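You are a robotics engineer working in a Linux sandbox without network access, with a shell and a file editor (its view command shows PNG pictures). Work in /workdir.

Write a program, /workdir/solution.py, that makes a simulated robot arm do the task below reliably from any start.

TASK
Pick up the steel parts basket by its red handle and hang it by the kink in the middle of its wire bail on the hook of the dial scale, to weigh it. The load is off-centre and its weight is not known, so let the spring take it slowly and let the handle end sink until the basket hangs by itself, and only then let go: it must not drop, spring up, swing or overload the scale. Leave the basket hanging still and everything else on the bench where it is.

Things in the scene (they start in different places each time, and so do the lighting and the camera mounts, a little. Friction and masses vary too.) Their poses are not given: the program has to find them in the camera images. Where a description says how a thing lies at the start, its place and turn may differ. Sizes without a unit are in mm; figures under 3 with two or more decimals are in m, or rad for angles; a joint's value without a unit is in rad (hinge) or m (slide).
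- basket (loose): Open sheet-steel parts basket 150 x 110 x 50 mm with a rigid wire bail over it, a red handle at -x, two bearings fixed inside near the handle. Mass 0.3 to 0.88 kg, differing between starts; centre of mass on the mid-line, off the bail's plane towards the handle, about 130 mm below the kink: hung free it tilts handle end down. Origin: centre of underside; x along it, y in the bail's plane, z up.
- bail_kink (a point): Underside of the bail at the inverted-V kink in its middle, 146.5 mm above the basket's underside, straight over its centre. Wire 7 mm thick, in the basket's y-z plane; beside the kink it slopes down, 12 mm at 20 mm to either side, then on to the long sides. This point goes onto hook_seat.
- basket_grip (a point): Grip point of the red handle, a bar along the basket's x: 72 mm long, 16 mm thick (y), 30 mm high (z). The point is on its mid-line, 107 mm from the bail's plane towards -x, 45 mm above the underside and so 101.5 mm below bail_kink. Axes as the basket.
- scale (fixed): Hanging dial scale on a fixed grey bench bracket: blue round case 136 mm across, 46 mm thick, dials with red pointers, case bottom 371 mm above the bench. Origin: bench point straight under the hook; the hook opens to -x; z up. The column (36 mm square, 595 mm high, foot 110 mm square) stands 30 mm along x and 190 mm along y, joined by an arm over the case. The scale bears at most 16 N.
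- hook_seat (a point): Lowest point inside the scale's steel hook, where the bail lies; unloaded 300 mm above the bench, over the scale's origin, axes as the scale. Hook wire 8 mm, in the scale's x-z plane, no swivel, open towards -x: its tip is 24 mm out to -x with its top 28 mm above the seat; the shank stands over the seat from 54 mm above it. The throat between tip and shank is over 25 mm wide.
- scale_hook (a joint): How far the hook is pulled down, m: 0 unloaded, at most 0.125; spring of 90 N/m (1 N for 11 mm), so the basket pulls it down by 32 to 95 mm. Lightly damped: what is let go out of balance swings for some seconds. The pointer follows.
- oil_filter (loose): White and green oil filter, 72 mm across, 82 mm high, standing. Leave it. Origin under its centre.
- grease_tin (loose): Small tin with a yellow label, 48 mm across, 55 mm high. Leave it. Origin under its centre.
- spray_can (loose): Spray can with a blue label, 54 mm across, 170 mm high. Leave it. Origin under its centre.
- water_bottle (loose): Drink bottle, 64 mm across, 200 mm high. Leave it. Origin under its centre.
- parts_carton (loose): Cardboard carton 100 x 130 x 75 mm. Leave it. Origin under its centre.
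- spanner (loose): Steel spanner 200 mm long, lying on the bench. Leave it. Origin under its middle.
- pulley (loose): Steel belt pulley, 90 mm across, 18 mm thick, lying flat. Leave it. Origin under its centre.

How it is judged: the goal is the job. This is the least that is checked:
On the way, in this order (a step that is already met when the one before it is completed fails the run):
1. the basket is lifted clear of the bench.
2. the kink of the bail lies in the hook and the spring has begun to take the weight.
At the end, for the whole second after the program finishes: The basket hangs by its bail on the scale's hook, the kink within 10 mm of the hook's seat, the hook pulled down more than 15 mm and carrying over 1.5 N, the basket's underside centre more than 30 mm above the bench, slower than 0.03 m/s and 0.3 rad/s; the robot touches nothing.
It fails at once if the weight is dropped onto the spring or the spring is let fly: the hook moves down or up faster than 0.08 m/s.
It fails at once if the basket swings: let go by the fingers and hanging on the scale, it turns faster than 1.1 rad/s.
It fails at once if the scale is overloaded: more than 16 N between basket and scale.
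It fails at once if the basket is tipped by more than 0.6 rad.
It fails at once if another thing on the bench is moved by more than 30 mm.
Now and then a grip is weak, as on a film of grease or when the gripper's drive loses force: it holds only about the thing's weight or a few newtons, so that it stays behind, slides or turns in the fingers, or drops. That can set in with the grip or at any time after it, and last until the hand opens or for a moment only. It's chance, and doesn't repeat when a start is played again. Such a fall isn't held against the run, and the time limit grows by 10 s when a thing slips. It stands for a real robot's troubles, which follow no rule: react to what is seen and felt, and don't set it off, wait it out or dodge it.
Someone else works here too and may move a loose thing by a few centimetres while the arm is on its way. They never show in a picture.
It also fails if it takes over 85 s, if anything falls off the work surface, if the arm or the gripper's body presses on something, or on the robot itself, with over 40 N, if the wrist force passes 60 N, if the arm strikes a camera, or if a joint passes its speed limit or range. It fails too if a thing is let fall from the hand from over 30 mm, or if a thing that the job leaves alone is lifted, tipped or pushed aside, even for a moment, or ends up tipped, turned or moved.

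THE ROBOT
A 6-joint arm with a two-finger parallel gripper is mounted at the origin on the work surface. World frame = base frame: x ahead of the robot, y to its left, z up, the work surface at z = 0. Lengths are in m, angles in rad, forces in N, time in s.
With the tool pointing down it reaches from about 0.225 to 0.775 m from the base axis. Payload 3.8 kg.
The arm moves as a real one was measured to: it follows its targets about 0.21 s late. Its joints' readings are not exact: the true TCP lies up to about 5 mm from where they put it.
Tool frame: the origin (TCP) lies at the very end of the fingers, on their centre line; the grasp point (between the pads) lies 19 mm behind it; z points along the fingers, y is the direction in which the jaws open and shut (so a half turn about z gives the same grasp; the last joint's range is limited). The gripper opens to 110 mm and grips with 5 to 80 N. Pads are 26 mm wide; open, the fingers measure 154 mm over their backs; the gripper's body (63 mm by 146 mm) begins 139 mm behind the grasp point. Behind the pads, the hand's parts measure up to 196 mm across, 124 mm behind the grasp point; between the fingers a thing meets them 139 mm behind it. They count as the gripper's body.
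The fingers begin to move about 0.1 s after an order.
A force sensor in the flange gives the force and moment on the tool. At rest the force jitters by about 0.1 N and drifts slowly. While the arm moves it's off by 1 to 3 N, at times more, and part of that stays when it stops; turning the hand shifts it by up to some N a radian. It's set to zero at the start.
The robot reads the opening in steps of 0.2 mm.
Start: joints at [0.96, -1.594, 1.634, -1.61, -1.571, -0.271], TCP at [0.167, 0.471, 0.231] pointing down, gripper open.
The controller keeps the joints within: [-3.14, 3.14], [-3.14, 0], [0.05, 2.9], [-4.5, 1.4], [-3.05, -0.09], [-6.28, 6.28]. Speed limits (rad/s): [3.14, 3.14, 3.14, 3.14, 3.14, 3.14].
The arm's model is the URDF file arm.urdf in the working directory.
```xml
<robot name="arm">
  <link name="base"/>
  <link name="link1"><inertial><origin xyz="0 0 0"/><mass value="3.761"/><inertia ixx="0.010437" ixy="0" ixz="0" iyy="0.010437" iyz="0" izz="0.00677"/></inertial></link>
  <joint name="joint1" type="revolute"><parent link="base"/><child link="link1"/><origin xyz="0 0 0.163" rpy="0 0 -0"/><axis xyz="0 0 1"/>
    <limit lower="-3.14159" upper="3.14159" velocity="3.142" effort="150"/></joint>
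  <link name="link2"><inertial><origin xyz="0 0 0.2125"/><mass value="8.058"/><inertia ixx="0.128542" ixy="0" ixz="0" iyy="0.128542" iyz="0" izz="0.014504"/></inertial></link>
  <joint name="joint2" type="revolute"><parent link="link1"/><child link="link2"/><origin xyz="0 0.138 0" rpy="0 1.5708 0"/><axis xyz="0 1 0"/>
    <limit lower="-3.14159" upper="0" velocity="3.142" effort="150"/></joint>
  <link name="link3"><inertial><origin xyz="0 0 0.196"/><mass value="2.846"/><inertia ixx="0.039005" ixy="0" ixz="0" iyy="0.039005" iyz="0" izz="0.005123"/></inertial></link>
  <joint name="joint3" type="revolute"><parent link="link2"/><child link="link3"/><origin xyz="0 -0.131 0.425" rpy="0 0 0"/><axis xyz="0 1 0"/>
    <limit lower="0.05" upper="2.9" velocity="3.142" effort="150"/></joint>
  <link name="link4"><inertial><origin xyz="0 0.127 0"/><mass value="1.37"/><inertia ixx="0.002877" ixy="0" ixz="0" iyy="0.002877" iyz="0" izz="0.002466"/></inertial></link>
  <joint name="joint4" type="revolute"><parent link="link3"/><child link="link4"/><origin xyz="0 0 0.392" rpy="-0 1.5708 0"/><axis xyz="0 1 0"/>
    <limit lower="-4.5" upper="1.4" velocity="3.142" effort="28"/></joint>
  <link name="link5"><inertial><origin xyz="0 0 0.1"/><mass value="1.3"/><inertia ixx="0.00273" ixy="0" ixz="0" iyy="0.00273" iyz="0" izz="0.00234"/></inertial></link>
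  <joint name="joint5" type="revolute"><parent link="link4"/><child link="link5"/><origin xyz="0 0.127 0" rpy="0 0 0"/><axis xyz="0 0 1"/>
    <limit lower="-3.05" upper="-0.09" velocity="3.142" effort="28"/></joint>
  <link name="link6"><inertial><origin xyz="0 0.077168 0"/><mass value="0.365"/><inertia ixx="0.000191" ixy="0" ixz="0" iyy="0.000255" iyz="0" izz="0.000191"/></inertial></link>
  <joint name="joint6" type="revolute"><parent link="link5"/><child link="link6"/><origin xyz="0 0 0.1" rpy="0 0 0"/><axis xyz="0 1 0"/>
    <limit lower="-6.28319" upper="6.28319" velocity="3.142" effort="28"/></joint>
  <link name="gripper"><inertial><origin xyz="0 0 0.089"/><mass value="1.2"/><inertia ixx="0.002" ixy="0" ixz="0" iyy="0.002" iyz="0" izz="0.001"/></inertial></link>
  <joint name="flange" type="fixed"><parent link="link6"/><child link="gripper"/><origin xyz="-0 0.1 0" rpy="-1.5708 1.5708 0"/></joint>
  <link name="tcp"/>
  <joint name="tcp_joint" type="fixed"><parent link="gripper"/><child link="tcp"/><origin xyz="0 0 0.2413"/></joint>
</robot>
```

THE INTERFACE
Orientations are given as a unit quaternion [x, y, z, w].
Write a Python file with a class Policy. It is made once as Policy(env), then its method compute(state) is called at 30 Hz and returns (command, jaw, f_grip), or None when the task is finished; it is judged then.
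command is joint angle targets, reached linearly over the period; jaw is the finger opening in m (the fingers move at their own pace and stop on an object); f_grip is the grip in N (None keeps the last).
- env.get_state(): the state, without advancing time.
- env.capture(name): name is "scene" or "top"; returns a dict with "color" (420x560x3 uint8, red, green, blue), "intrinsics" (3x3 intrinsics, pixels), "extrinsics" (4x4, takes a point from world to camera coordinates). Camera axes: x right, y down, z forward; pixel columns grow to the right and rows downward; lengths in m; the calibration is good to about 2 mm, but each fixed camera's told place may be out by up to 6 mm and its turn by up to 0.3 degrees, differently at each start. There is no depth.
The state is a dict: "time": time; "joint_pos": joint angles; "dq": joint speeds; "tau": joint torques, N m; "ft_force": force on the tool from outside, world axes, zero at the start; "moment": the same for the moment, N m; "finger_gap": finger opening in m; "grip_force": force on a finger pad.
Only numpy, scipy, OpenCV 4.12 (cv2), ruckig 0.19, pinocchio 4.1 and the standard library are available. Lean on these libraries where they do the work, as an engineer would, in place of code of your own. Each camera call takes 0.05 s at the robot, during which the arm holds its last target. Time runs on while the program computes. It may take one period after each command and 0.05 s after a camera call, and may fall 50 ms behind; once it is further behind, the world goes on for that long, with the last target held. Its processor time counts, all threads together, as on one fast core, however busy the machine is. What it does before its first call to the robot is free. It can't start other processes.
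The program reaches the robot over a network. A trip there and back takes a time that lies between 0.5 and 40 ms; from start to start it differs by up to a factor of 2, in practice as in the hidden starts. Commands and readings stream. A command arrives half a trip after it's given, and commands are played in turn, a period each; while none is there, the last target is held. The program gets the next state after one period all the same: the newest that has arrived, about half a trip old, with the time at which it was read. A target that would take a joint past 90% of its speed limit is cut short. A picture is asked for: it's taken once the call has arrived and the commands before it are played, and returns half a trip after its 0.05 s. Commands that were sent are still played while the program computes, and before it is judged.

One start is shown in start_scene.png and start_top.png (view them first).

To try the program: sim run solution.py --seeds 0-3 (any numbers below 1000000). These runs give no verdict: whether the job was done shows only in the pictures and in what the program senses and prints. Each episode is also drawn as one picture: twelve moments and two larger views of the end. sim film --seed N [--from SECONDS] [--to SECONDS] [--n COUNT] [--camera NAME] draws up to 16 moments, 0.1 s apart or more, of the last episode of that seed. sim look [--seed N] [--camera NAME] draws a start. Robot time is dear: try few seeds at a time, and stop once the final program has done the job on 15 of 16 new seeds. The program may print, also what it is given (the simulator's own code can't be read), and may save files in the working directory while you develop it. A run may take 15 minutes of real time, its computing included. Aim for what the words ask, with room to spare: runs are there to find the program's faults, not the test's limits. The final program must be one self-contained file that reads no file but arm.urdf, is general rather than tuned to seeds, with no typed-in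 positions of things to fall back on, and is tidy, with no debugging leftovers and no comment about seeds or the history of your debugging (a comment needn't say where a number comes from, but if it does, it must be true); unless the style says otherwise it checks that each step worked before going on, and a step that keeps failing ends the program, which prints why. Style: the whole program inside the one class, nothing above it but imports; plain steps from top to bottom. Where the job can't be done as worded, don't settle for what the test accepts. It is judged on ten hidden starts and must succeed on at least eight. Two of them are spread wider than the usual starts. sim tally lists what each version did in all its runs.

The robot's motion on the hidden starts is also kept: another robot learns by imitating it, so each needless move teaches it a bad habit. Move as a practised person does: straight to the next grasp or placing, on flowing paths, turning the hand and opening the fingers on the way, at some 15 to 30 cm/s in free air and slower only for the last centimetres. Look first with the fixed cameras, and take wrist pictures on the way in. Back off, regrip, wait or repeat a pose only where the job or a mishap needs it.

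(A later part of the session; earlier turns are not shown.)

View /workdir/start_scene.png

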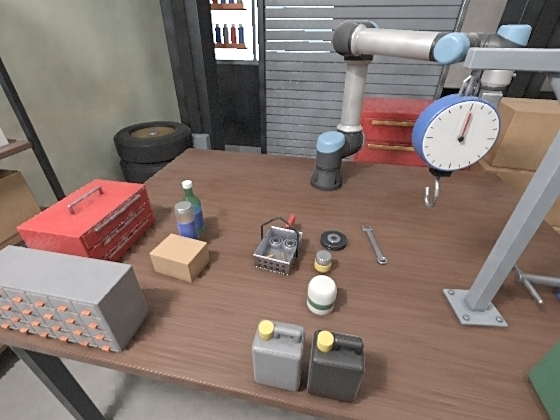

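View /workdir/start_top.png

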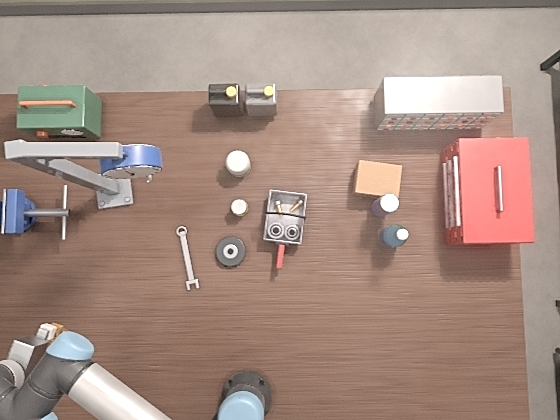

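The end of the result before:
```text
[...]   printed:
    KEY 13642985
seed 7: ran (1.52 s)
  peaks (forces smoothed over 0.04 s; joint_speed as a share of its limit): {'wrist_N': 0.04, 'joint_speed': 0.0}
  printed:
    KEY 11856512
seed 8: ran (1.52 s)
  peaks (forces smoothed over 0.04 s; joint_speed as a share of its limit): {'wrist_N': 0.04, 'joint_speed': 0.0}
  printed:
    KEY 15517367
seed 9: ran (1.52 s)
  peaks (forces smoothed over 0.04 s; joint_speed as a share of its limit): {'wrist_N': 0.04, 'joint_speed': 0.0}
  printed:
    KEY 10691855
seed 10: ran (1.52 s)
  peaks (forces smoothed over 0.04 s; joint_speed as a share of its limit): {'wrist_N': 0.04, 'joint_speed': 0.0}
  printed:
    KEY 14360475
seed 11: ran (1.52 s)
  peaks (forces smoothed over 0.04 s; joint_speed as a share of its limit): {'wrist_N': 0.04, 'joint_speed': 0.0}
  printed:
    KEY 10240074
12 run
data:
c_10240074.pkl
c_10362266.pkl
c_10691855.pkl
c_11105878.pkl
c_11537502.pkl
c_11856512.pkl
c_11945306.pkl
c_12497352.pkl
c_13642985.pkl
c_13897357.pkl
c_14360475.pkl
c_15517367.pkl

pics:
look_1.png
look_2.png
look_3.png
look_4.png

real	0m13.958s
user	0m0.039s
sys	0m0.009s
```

```bash
cd /workdir; i=0; for k in $(grep KEY cap.log | awk '{print $2}'); do mv data/c_$k.pkl data/s$i.pkl; i=$((i+1)); done
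cat > v.py <<'E'
import pickle,cv2,numpy as np
np.set_printoptions(precision=4,suppress=True)
D=[pickle.load(open(f'data/s{i}.pkl','rb')) for i in range(12)]
for n in('scene','top'):
    c=D[0][n][0];print(c['intrinsics'],np.linalg.inv(c['extrinsics']), np.std(c['color'].astype(float)-D[0][n][1]['color']))
    im=np.vstack([np.hstack([D[r*3+k][n][0]['color'] for k in range(3)]) for r in range(4)])
    cv2.imwrite(f'pics/all_{n}.png',im[...,::-1])
print(D[0]['state'])
E
python3 v.py
```

View /workdir/pics/all_scene.png

View /workdir/pics/all_top.png

```text
[[278.6794   0.     275.3834]
 [  0.     278.6794 207.7532]
 [  0.       0.       1.    ]] [[-0.1656  0.545  -0.8219  1.1963]
 [ 0.9862  0.0976 -0.1339 -0.0072]
 [ 0.0072 -0.8327 -0.5537  0.6233]
 [ 0.      0.      0.      1.    ]] 2.8705708671430314
[[506.5845   0.     281.141 ]
 [  0.     506.5845 206.6613]
 [  0.       0.       1.    ]] [[-0.0073 -0.995   0.0996  0.4118]
 [-1.      0.0072 -0.0021 -0.1259]
 [ 0.0014 -0.0997 -0.995   1.5568]
 [ 0.      0.      0.      1.    ]] 2.741976014213481
{'time': 0.2167, 'joint_pos': array([ 0.9597, -1.5943,  1.6338, -1.6103, -1.5708, -0.2713]), 'dq': array([-0.    ,  0.    , -0.0006,  0.0014, -0.0003,  0.0005]), 'tau': array([ -0.0156, -23.4641, -24.5903,  -2.8338,   0.0035,   0.0049]), 'ft_force': array([-0.0528,  0.0231, -0.0374]), 'moment': array([-0.0006,  0.0005,  0.0006]), 'grip_force': 0.0, 'finger_gap': 0.11044799999999999}
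```

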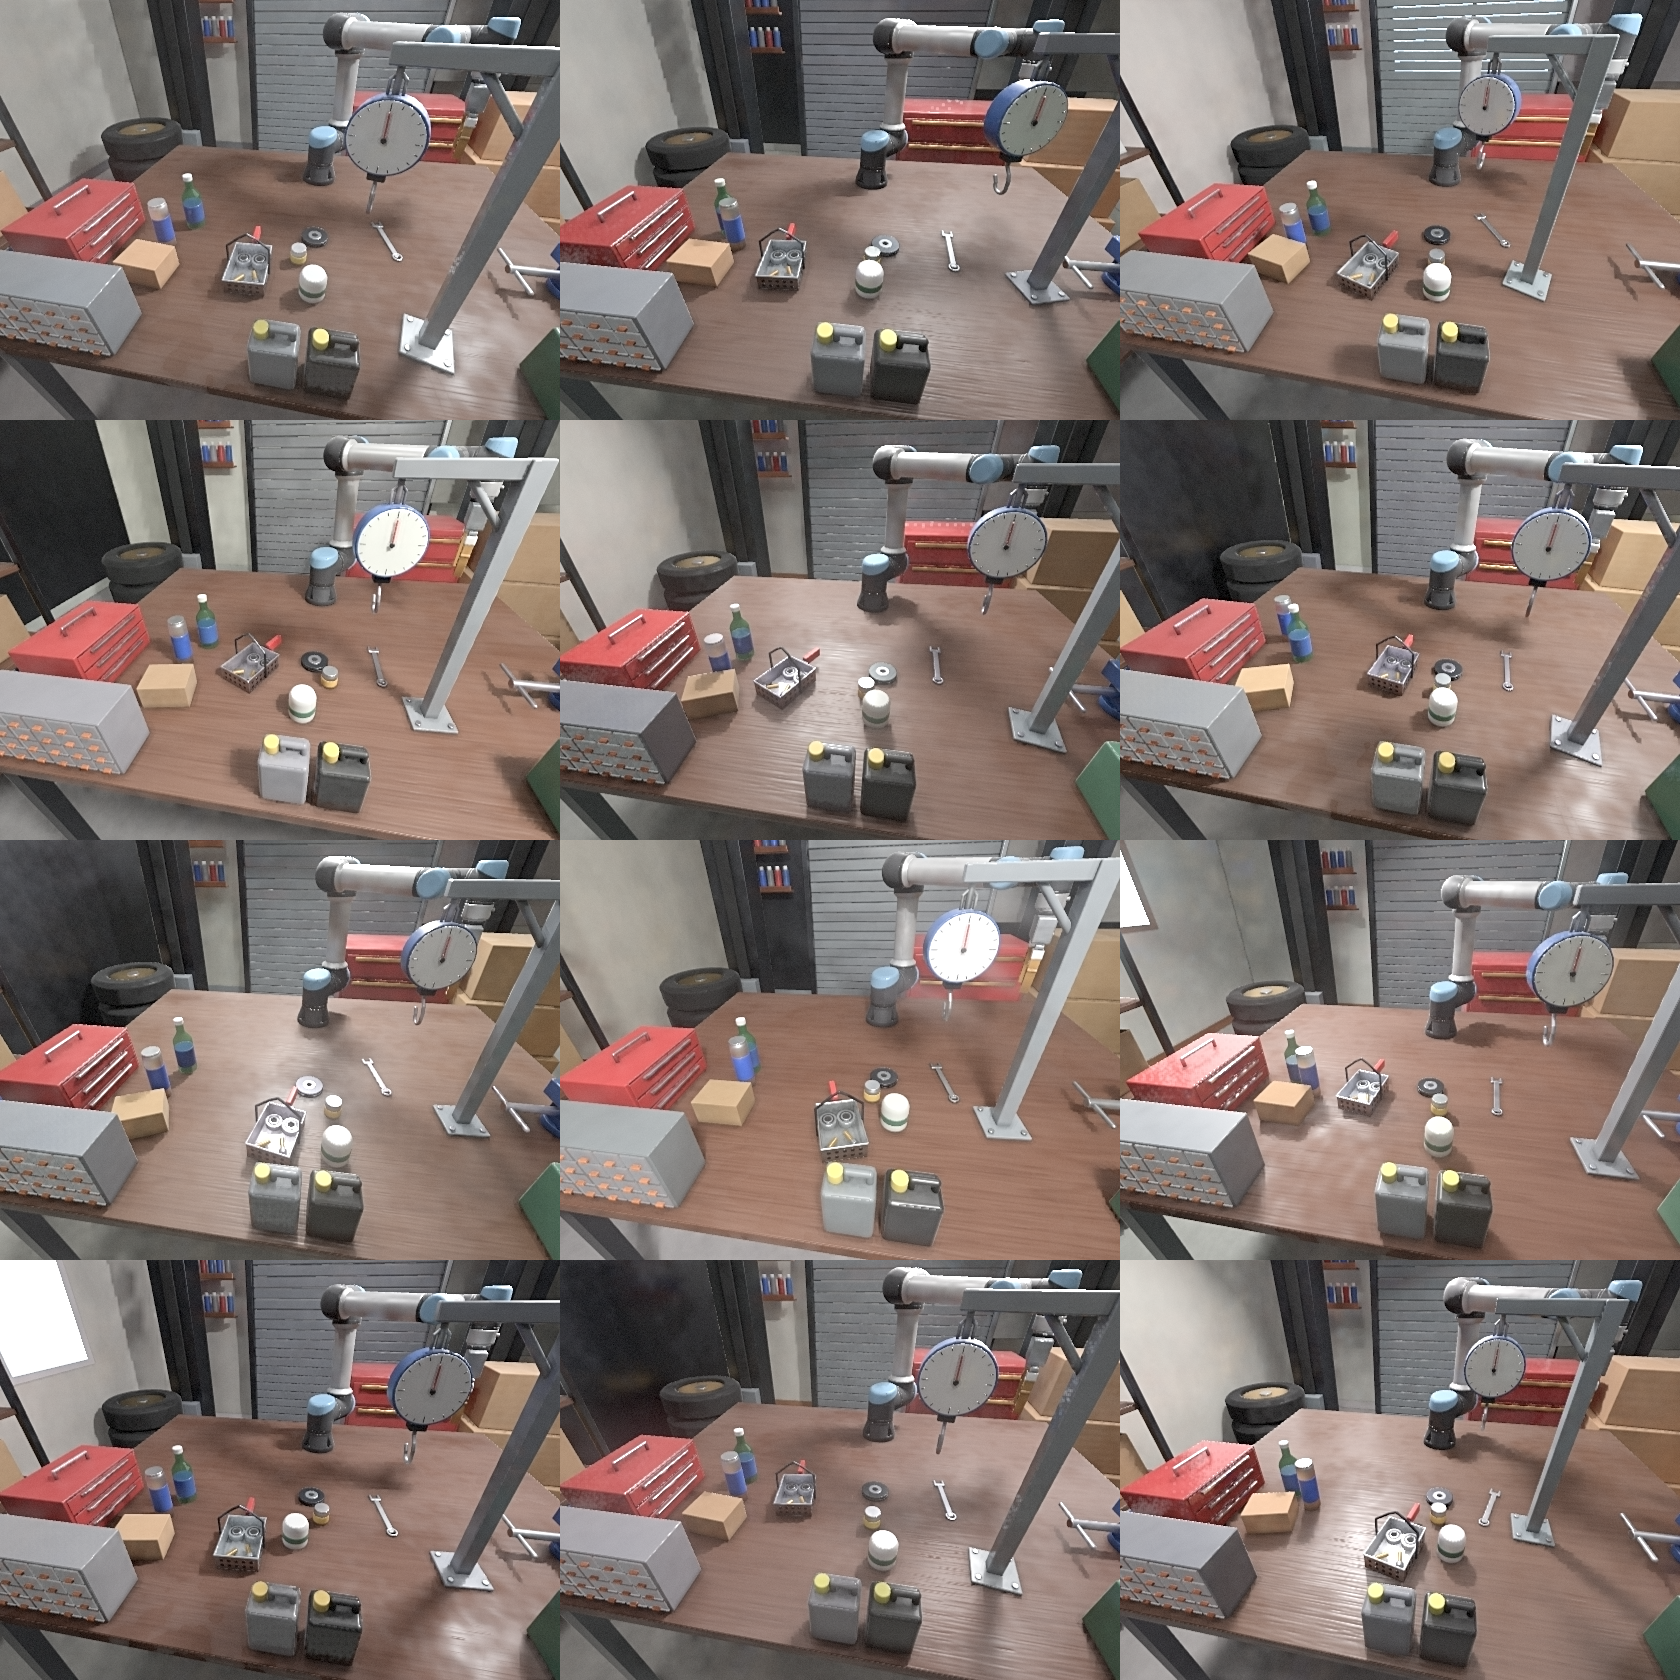

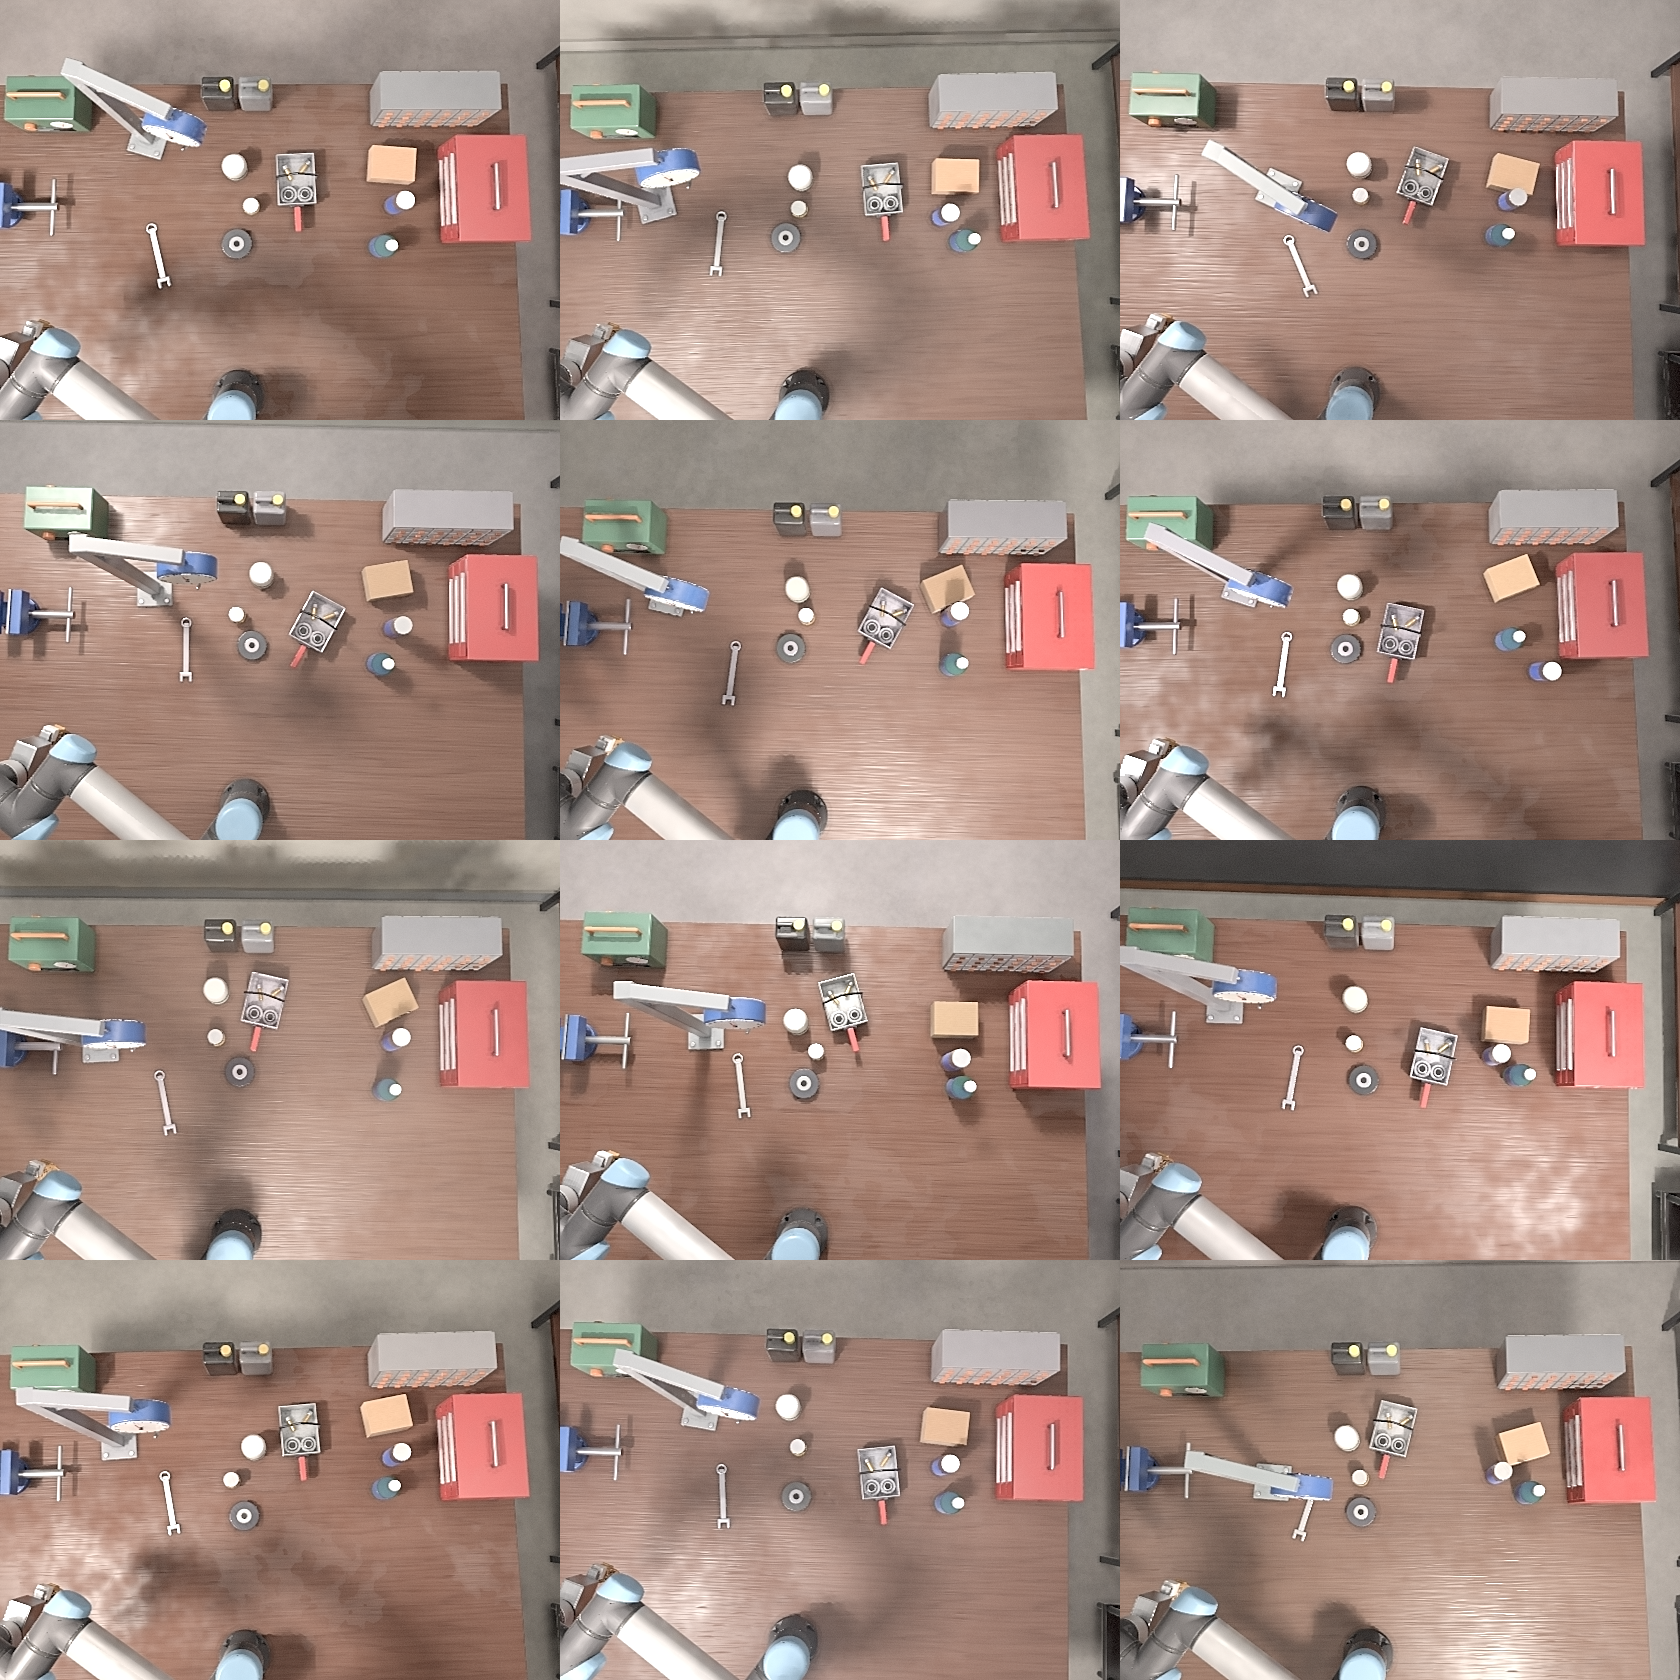

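```bash
cd /workdir; cat > v.py <<'E'
import pickle,cv2,numpy as np
D=[pickle.load(open(f'data/s{i}.pkl','rb')) for i in range(12)]
def crop(i,n,x,y,w,h,s): return cv2.resize(D[i][n][0]['color'][y:y+h,x:x+w],None,fx=s,fy=s,interpolation=cv2.INTER_CUBIC)
a=np.hstack([crop(1,'scene',400,20,160,190,4),crop(3,'scene',330,20,160,190,4)])
b=np.hstack([crop(1,'top',0,120,160,120,4),crop(3,'top',62,90,160,120,4)])
cv2.imwrite('pics/z1.png',np.vstack([a,b])[...,::-1])
a=np.hstack([crop(4,'scene',180,210,90,90,7),crop(7,'scene',235,235,90,90,7)])
b=np.hstack([crop(4,'top',280,160,90,90,7),crop(7,'top',237,128,90,90,7)])
cv2.imwrite('pics/z2.png',np.vstack([a,b])[...,::-1])
E
python3 v.py
```

View /workdir/pics/z1.png

View /workdir/pics/z2.png

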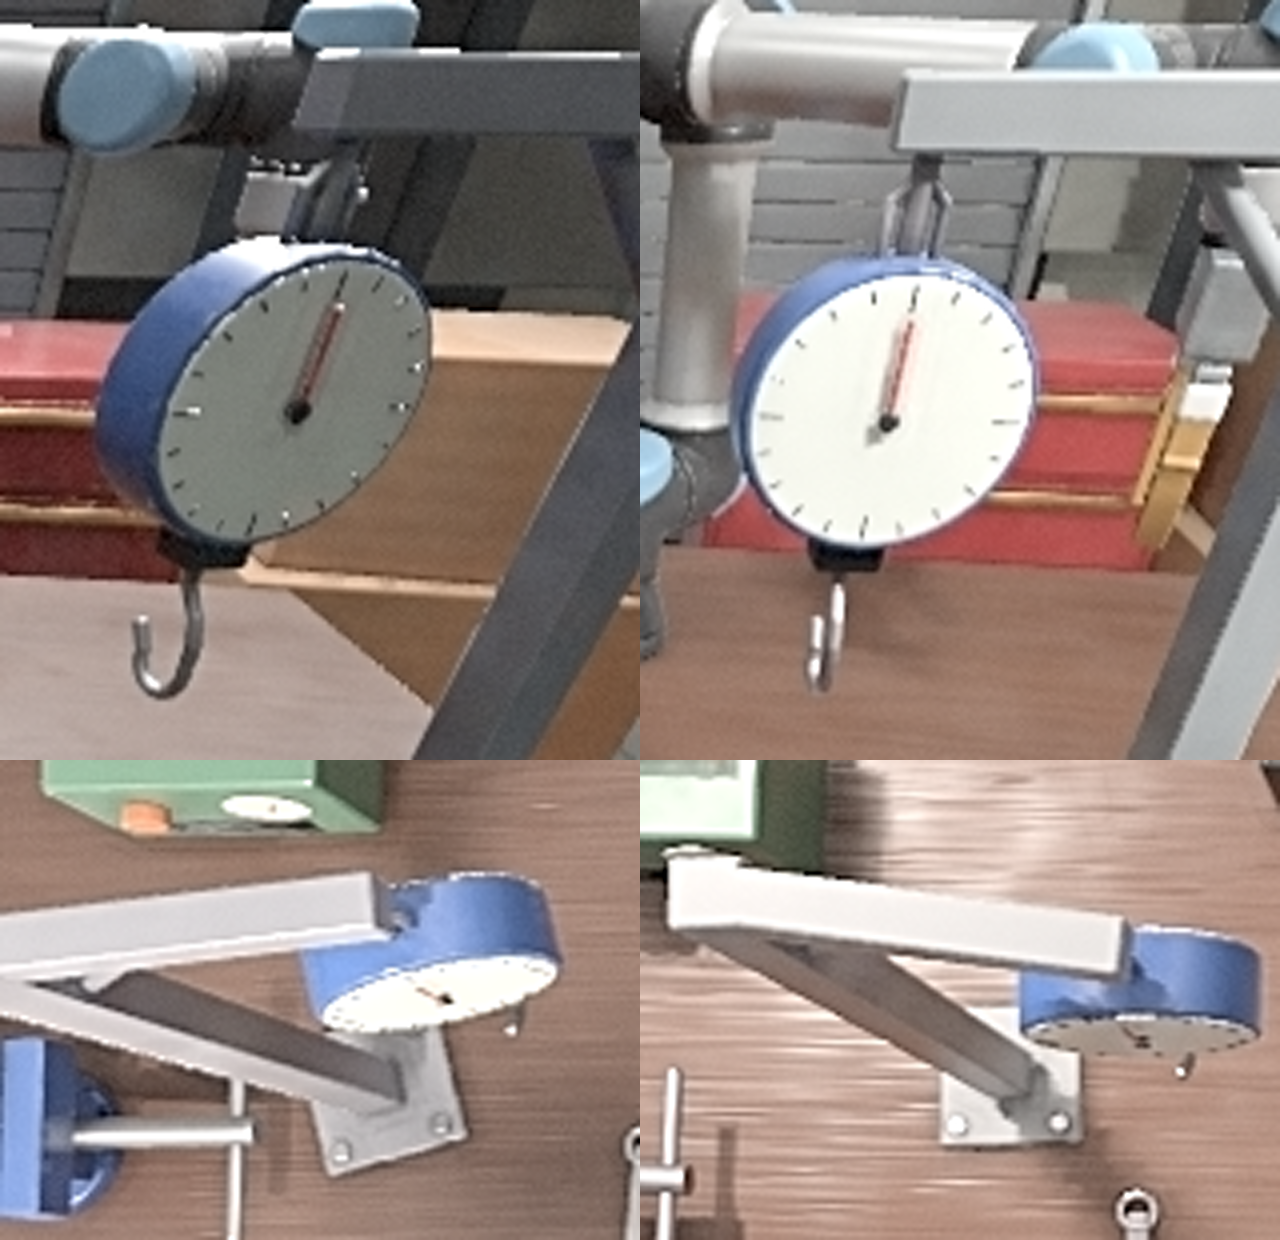

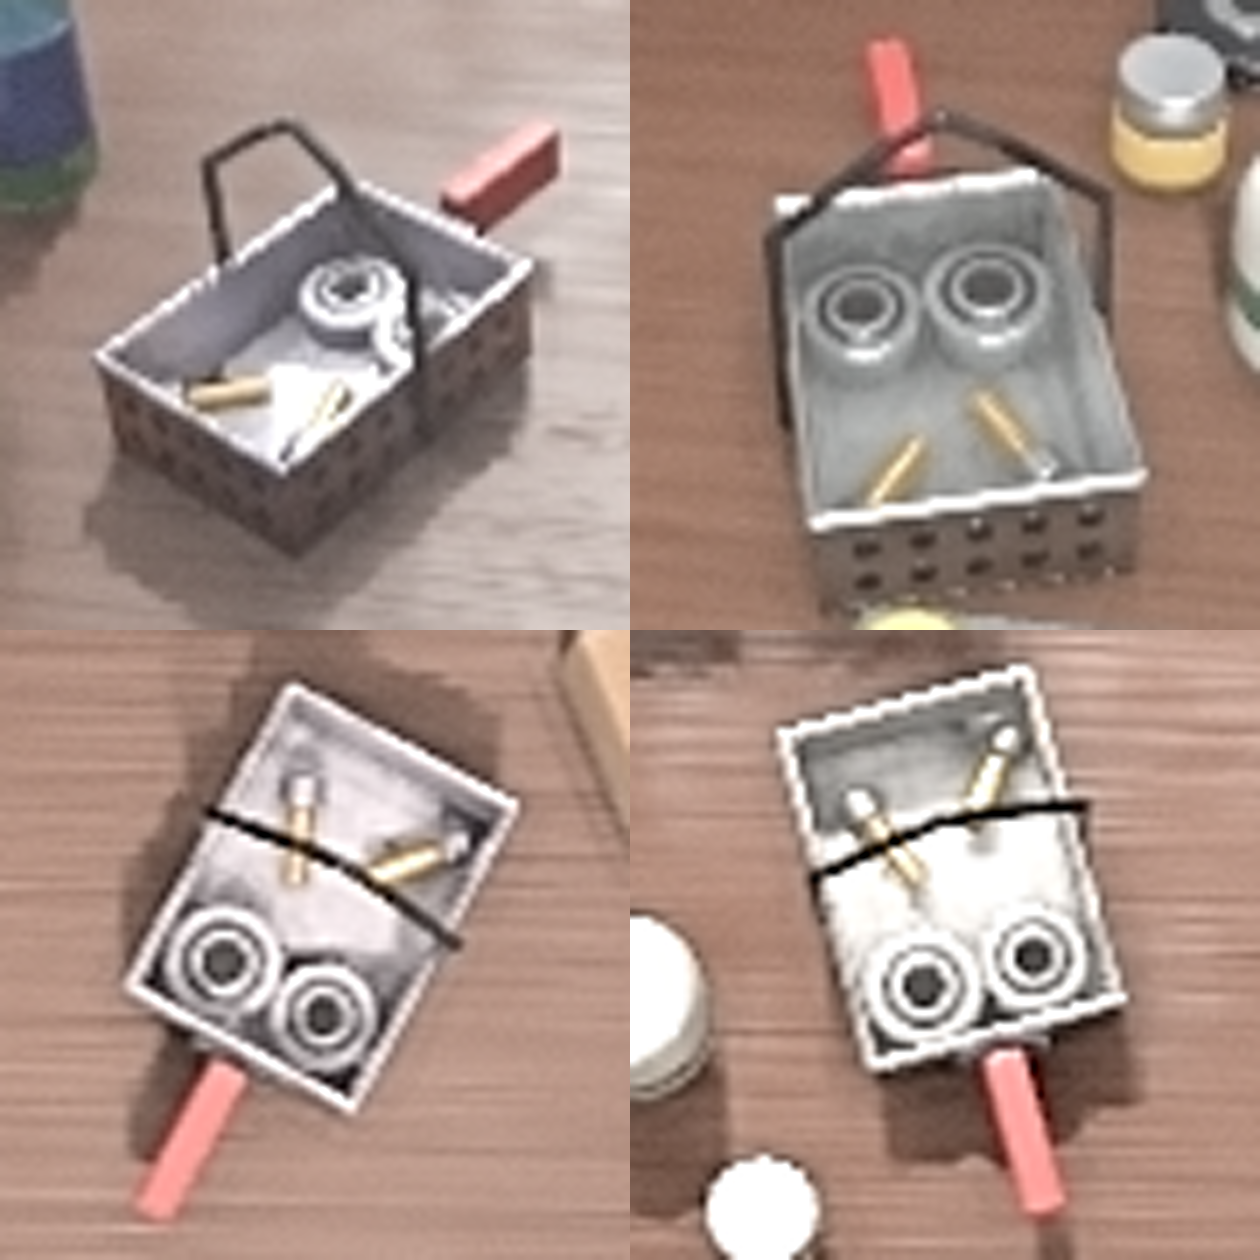

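```bash
cd /workdir; cat > vis.py <<'E'
import cv2
import numpy as np
from scipy.spatial import ConvexHull
from scipy.spatial.transform import Rotation

class Vis:
    STEP, DIAL, BLUE, RED, BRIGHT, DARK = range(6)
    G=dict(dial_r=.064,dial_x=.024,case_x=0.,foot_z=.008,arm_w=.015,arm_top=.595,arm_bot=.565,
           rim_x=.074,rim_y=.054,rim_z=.05,bail_y=.057,bail_z=.105,bail_z2=.138,bail_z3=.150,h0=-.151,h1=-.079)
    @staticmethod
    def frame(p):
        T=np.eye(4);T[:3,:3]=Rotation.from_euler("ZYX",p[3:]).as_matrix();T[:3,3]=p[:3];return T
    @staticmethod
    def apply(T,P): return P@T[:3,:3].T+T[:3,3]
    @staticmethod
    def line(a,b,kind,step,out=(0,0,0)):
        a,b=np.array(a,float),np.array(b,float);L=np.linalg.norm(b-a);n=max(1,round(L/step))
        return [[*(a+(b-a)*(i+.5)/n),*((b-a)/L),*out,kind] for i in range(n)]
    @staticmethod
    def box(xs,ys,zs): return np.array([(x,y,z) for x in xs for y in ys for z in zs])
    def scale_model(s):
        G=s.G;rows=[];case=[]
        for a in np.linspace(0,2*np.pi,40,endpoint=False)+np.pi/40:
            r,t=np.array([0,np.cos(a),np.sin(a)]),[0,-np.sin(a),np.cos(a)]
            for side in(-1,1):
                case.append([G['case_x']+side*.023,0,.439]+.068*r)
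                rows+=[[*case[-1],*t,*(r+[side,0,0]),s.BLUE],[*([G['case_x']+side*G['dial_x'],0,.439]+G['dial_r']*r),*t,*r,s.DIAL]]
        u=np.array([.03,.19,0]);w=np.array([.19,-.03,0])/np.linalg.norm(u);arm=[]
        for i in(-1,1):
            rows+=s.line((.03+i*.055,.14,G['foot_z']),(.03+i*.055,.24,G['foot_z']),s.STEP,.012)
            rows+=s.line((-.02,.19+i*.055,G['foot_z']),(.08,.19+i*.055,G['foot_z']),s.STEP,.012)
            for j,z in((-1,G['arm_bot']),(1,G['arm_top'])):
                rows+=s.line((.03+i*.018,.19+j*.018,.03),(.03+i*.018,.19+j*.018,.55),s.STEP,.025)
                o=i*G['arm_w']*w+[0,0,z];arm+=[o,o+u]
                rows+=s.line(o,o+.85*u,s.STEP,.014)
        solids=[case,arm,s.box((.012,.048),(.172,.208),(0,.595))]
        return np.array(rows),[ConvexHull(v).equations for v in solids]
    def basket_model(s):
        G=s.G;rows=[];x,y,z=G['rim_x'],G['rim_y'],G['rim_z'];h0,h1=G['h0'],G['h1']
        for i in(-1,1):
            rows+=s.line((-.07,i*y,z),(.07,i*y,z),s.BRIGHT,.008)+s.line((i*x,-.05,z),(i*x,.05,z),s.BRIGHT,.008)
            b=[(0,0,G['bail_z3']),(0,i*.02,G['bail_z2']),(0,i*G['bail_y'],G['bail_z']),(0,i*G['bail_y'],.055)]
            for p,q,n in zip(b,b[1:],(5,9,8)): rows+=s.line(p,q,s.DARK,np.linalg.norm(np.subtract(p,q))/n)
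            for j in(-1,1):
                rows+=s.line((-.147,i*.008,.045+j*.015),(-.085,i*.008,.045+j*.015),s.RED,.008,(0,i,j))
            rows+=s.line((h0,i*.008,.034),(h0,i*.008,.056),s.RED,.008,(-1,i,0))
            rows+=s.line((h0,-.005,.045+i*.015),(h0,.005,.045+i*.015),s.RED,.004,(-1,0,i))
        solids=[s.box((h0,h1),(-.008,.008),(.03,.06)),s.box((-.074,.074),(-.054,.054),(0,.049))]
        return np.array(rows),[ConvexHull(v).equations for v in solids]
    def view(s,c):
        im=c['color'].astype(np.float32)
        return dict(im=im,K=c['intrinsics'],E0=c['extrinsics'],fix=np.zeros(6))
    def cam(s,v):
        E=s.frame(v['fix'])@v['E0'];return E,-E[:3,:3].T@E[:3,3]
    def project(s,v,X):
        c=s.apply(s.cam(v)[0],X)@v['K'].T;return c[...,:2]/c[...,2:]
    def visible(s,model,pose,v):
        rows,solids=model;P=rows[:,:3]
        eye=s.apply(np.linalg.inv(s.frame(pose)),s.cam(v)[1]);ok=np.ones(len(P),bool)
        for k,eq in enumerate(solids):
            den=(eye-P)@eq[:,:3].T;t=-(P@eq[:,:3].T+eq[:,3]+2e-4)/den
            a,b=np.where(den<0,t,-np.inf).max(1),np.where(den>0,t,np.inf).min(1)
            outline=np.isin(rows[:,9],(s.BLUE,s.RED))&(k==0)
            ok&=~((a<b)&((b>0)|outline))
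        return rows[ok]
    def measure(s,rows,pose,v,reach):
        T=s.frame(pose);X=s.apply(T,rows[:,:3]);kind=rows[:,9].astype(int)
        uv=s.project(v,X);J=(s.project(v,X[:,None]+1e-4*np.eye(3))-uv[:,None])/1e-4
        t=np.einsum('nij,ni->nj',J,rows[:,3:6]@T[:3,:3].T);tl=np.linalg.norm(t,axis=1,keepdims=True);t/=tl
        n=t[:,::-1]*[1,-1];g=np.einsum('nij,nj->ni',J,n)
        sg=np.where((g*(rows[:,6:9]@T[:3,:3].T)).sum(1)<0,-1,1)[:,None];n=n*sg;g=g*sg
        m=int(4*reach)+1;d=np.arange(-m-3,m+4)*.5
        prof=0
        for k in(-1,0,1):
            at=(uv+k*t)[:,None]+d[:,None]*n[:,None]
            prof=prof+cv2.remap(v['im'],at.astype(np.float32),None,cv2.INTER_CUBIC,borderMode=cv2.BORDER_REPLICATE)/3
        fall=prof[:,2:-4]-prof[:,4:-2];wide=prof[:,1:-5]-prof[:,5:-1];L=prof.mean(2)
        l,r=L[:,3:-3]-L[:,:-6],L[:,3:-3]-L[:,6:]
        R=np.stack([np.linalg.norm(fall,axis=2)/1.7,fall[...,0],wide@[-1,0,1],wide@[1,-1,0],np.minimum(l,r),np.minimum(-l,-r)])[kind,np.arange(len(X))]
        d=d[3:-3];mid=R[:,1:-1]
        sc=np.sqrt(np.clip(mid,0,None))*((mid>=R[:,:-2])&(mid>R[:,2:]))*np.exp(-.5*(d[1:-1]/reach)**2)
        j=sc.argmax(1)+1;i=np.arange(len(X));a,b,c=R[i,j-1],R[i,j],R[i,j+1]
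        off=d[j]+.25*(a-c)/np.minimum(a-2*b+c,-1e-6)
        inside=((uv>3)&(uv<np.array(v['im'].shape[1::-1])-4)).all(1)&(tl[:,0]>.3*np.linalg.norm(g,axis=1))
        w=np.clip((b-4)/16,0,1)*(sc.max(1)>0)
        off=np.where(w>0,off,0)
        return X[inside],g[inside],off[inside],w[inside],inside
    def fit(s,things,views,reaches,cams=False):
        poses=[np.array(t[1],float) for t in things];n=len(things)
        prior=np.r_[np.concatenate(poses),np.zeros(12)]
        sig=np.r_[np.concatenate([t[2] for t in things]),np.tile([.0035]*3+[.003]*3,2)]
        x=prior.copy();x[6*n:]=np.r_[views[0]['fix'],views[1]['fix']]
        seen=[[s.visible(t[0],p,v) for v in views] for t,p in zip(things,poses)]
        N=len(x) if cams else 6*n
        for reach in reaches:
            H=np.diag(sig**-2.);b=(prior-x)/sig**2;q=np.zeros((n,2))
            for k in range(n):
                p=x[6*k:6*k+6];ax=np.array([[0,0,1],[-np.sin(p[3]),np.cos(p[3]),0],s.frame(p)[:3,0]])
                for c,v in enumerate(views):
                    X,g,off,w,_=s.measure(seen[k][c],p,v,reach);E=s.cam(v)[0];gc=g@E[:3,:3].T
                    J=np.zeros((len(X),len(x)));J[:,6*k:6*k+6]=np.c_[g,np.cross(X-p[:3],g)@ax.T]
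                    J[:,6*(n+c):6*(n+c)+6]=np.c_[gc,np.cross(s.apply(E,X),gc)[:,::-1]]
                    q[k,c]=np.mean(w*(abs(off)<.8)) if len(w) else 0
                    w=w/(1+(off/(.4*reach))**2)**2/.6**2
                    H+=J.T@(J*w[:,None]);b+=J.T@(w*off)
            x[:N]+=np.linalg.solve(H[:N,:N],b[:N])
            for c,v in enumerate(views): v['fix']=x[6*(n+c):6*(n+c)+6].copy()
        s.H=H
        return x[:6*n].reshape(n,6),q
    def blobs(s,v,mask,z,lo,hi):
        n,lab,st,_=cv2.connectedComponentsWithStats(mask.astype(np.uint8));E,eye=s.cam(v)
        for k in range(1,n):
            if lo<=st[k,4]<=hi:
                y,x=np.nonzero(lab==k);r=np.c_[x,y,np.ones(len(x))]@np.linalg.inv(v['K']).T@E[:3,:3]
                P=(eye+r*((z-eye[2])/r[:,2:]))[:,:2];e=np.linalg.eigh(np.cov(P.T))[1][:,1]
                yield P.mean(0),np.arctan2(e[1],e[0])
    FLAT=np.array([.05,.05,1e-5,.5,1e-5,1e-5])
    def find(s,views):
        top=views[1];r,g,b=cv2.split(top['im']);SM,BM=s.scale_model(),s.basket_model();out=[]
        for c,a in s.blobs(top,(b-r>30)&(b-g>.45*(b-r)),.47,250,2500):
            a=a%np.pi-np.pi/2
            for da in(-.2,0,.2):
                p,q=s.fit([(SM,[*c,0,a+da,0,0],s.FLAT)],views,(10,8,6,4,3,2,1.5));out.append((q.mean(),p[0]))
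        out.sort(key=lambda t:-t[0]);print([round(o[0],2) for o in out]);S=out[0][1];out=[]
        for c,a in s.blobs(top,(r-g>55)&(r-g>.28*r)&(g-b<.25*(r-g)),.055,50,350):
            for a in(a,a-np.pi*np.sign(a)):
                p,q=s.fit([(BM,[*(c+.115*np.array([np.cos(a),np.sin(a)])),0,a,0,0],s.FLAT)],views,(5,4,3,2,1.5));out.append((q.mean(),p[0]))
        out.sort(key=lambda t:-t[0]);print([round(o[0],2) for o in out]);B=out[0][1]
        return s.fit([(SM,S,s.FLAT),(BM,B,s.FLAT)],views,(5,4,3,3,2,2,1.5,1.5,1.5),True)
    def draw(s,model,p,v,size=420):
        rows=s.visible(model,p,v);X,g,off,w,_=s.measure(rows,p,v,1.5);uv=s.project(v,X)
        c=(uv.min(0)+uv.max(0))/2;k=size/((uv.max(0)-uv.min(0)).max()+16)
        M=np.array([[k,0,size/2-k*c[0]],[0,k,size/2-k*c[1]]]);im=cv2.warpAffine(v['im'],M,(size,size),flags=cv2.INTER_CUBIC).clip(0,255).astype(np.uint8)[...,::-1].copy()
        for u,o,ww in zip(uv,off,w): cv2.circle(im,tuple(int(round(z)) for z in M@[*u,1]),2 if k>3 else 1,(0,255,0) if ww>.3 and abs(o)<.8 else (255,0,255),-1)
        return im
if __name__=="__main__":
    import pickle,time
    np.set_printoptions(precision=4,suppress=True,linewidth=160);V=Vis();ims=[];res=[]
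    for i in range(12):
        D=pickle.load(open(f'data/s{i}.pkl','rb'));vs=[V.view(D[n][0]) for n in('scene','top')]
        t=time.time();p,q=V.find(vs);print(i,p[0][[0,1,3]],p[1][[0,1,3]],q.ravel().round(2),(vs[0]['fix']*1e3).round(1),(vs[1]['fix']*1e3).round(1),round(time.time()-t,2))
        res.append((vs,p));ims.append(np.hstack([V.draw(m,pp,v) for m,pp in zip((V.scale_model(),V.basket_model()),p) for v in vs]))
    pickle.dump(res,open('data/fits.pkl','wb'));cv2.imwrite('pics/fit.png',np.vstack(ims[:4]))
E
python3 vis.py | sed 's/np.float64//g'
```

View /workdir/pics/fit.png

```text
[(0.42), (0.2), (0.14), (0.13), (0.1), (0.1)]
[(0.43), (0.1)]
0 [ 0.7001  0.1068 -0.2686] [ 0.6427 -0.1735  0.0413] [0.35 0.73 0.77 0.93] [ 1.4 -3.8  0.9 -0.3 -2.5  3.6] [ 0.9 -3.1  0.   3.1 -1.1  1.5] 0.39
[(0.42), (0.25), (0.21), (0.12), (0.09), (0.08)]
[(0.5), (0.08)]
1 [0.6174 0.2731 0.268 ] [ 0.6182 -0.2412  0.0644] [0.36 0.74 0.79 0.91] [-4.3  0.8 -0.9  0.3 -4.8  0.7] [-4.1  1.6 -1.   1.3  0.8 -3.9] 0.36
[(0.33), (0.33), (0.18)]
[(0.55), (0.14)]
2 [ 0.4894  0.058  -0.3853] [ 0.6536 -0.1895 -0.337 ] [0.37 0.44 0.88 0.94] [-0.8  1.4 -0.2 -0.3  0.5 -1.1] [-0.5  0.5 -6.9 -0.9  3.6  5.7] 0.22
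[(0.49), (0.28), (0.21), (0.15), (0.11), (0.11)]
[(0.68), (0.1)]
3 [0.6352 0.1135 0.0597] [ 0.5574 -0.2056 -0.4677] [0.49 0.58 0.81 0.96] [ 0.2  0.3 -0.4  0.8 -0.4 -2. ] [ 0.2  0.3 -2.8 -0.3  3.1  1.5] 0.38
[(0.31), (0.22), (0.17), (0.13), (0.13), (0.08)]
[(0.55), (0.16)]
4 [ 0.5901  0.2499 -0.1946] [ 0.594  -0.2437 -0.485 ] [0.3  0.44 0.77 0.93] [-1.4 -2.1  1.  -0.2 -1.1  2.4] [-1.7 -2.3 -4.6  0.5 -2.2  0.1] 0.42
[(0.46), (0.4), (0.23), (0.16), (0.16), (0.14)]
[(0.67), (0.09)]
5 [ 0.6004  0.1808 -0.3078] [ 0.5373 -0.1248 -0.2107] [0.33 0.64 0.81 0.94] [-1.9 -0.5 -2.9 -0.6 -1.9  1.7] [-1.4  2.  -5.   0.9  1.   2. ] 0.43
[(0.33), (0.32), (0.21), (0.07), (0.05), (0.04)]
[(0.83), (0.15)]
6 [0.556  0.2404 0.0248] [ 0.7111 -0.0764 -0.2152] [0.48 0.44 0.78 0.91] [ 0.1 -0.5  0.1 -6.9 -2.4  2.4] [ 0.  -0.2  1.8  5.9  0.4 -3.1] 0.29
[(0.45), (0.21), (0.2), (0.12), (0.07), (0.07)]
[(0.29), (0.09)]
7 [0.5812 0.1341 0.0674] [ 0.6943 -0.0973  0.2877] [0.44 0.61 0.78 0.85] [ 0.1 -1.4 -1.7 -1.  -0.1  1.6] [ 0.2  0.4 -2.2  0.2  3.5  3.8] 0.26
[(0.26), (0.25), (0.13), (0.12), (0.11), (0.09)]
[(0.63), (0.13)]
8 [ 0.6506  0.2101 -0.1196] [ 0.5324 -0.2359 -0.1965] [0.29 0.23 0.8  0.94] [ 0.8  1.4 -1.  -1.6 -1.3 -0.9] [ 1.1  1.3 -2.8  2.3  1.4 -0.4] 0.26
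[(0.38), (0.26), (0.2), (0.19), (0.14), (0.13)]
[(0.62), (0.14)]
9 [0.6451 0.1959 0.0705] [ 0.6782 -0.1785  0.0648] [0.43 0.74 0.78 0.93] [-0.3 -2.2  2.6 -4.   0.8 -0.2] [-1.  -3.3 -0.6  1.1  0.7  2.5] 0.27
[(0.44), (0.3), (0.17), (0.13), (0.09), (0.08)]
[(0.86), (0.13)]
10 [ 0.6431  0.1211 -0.1391] [ 0.5177 -0.2435  0.1256] [0.31 0.64 0.86 0.96] [-0.6  0.1  0.6 -1.4  3.  -2.8] [-0.6 -0.8 -7.  -2.1 -0.6  1.6] 0.3
[(0.44), (0.28), (0.23), (0.08), (0.07), (0.06)]
[(0.68), (0.16)]
11 [ 0.4756  0.1074 -0.0824] [ 0.6802 -0.0868 -0.2523] [0.31 0.72 0.82 0.96] [-1.9 -0.3 -0.2 -5.   2.4 -2.3] [-1.9  0.1 -2.2 -0.2 -1.5 -1.9] 0.28
```

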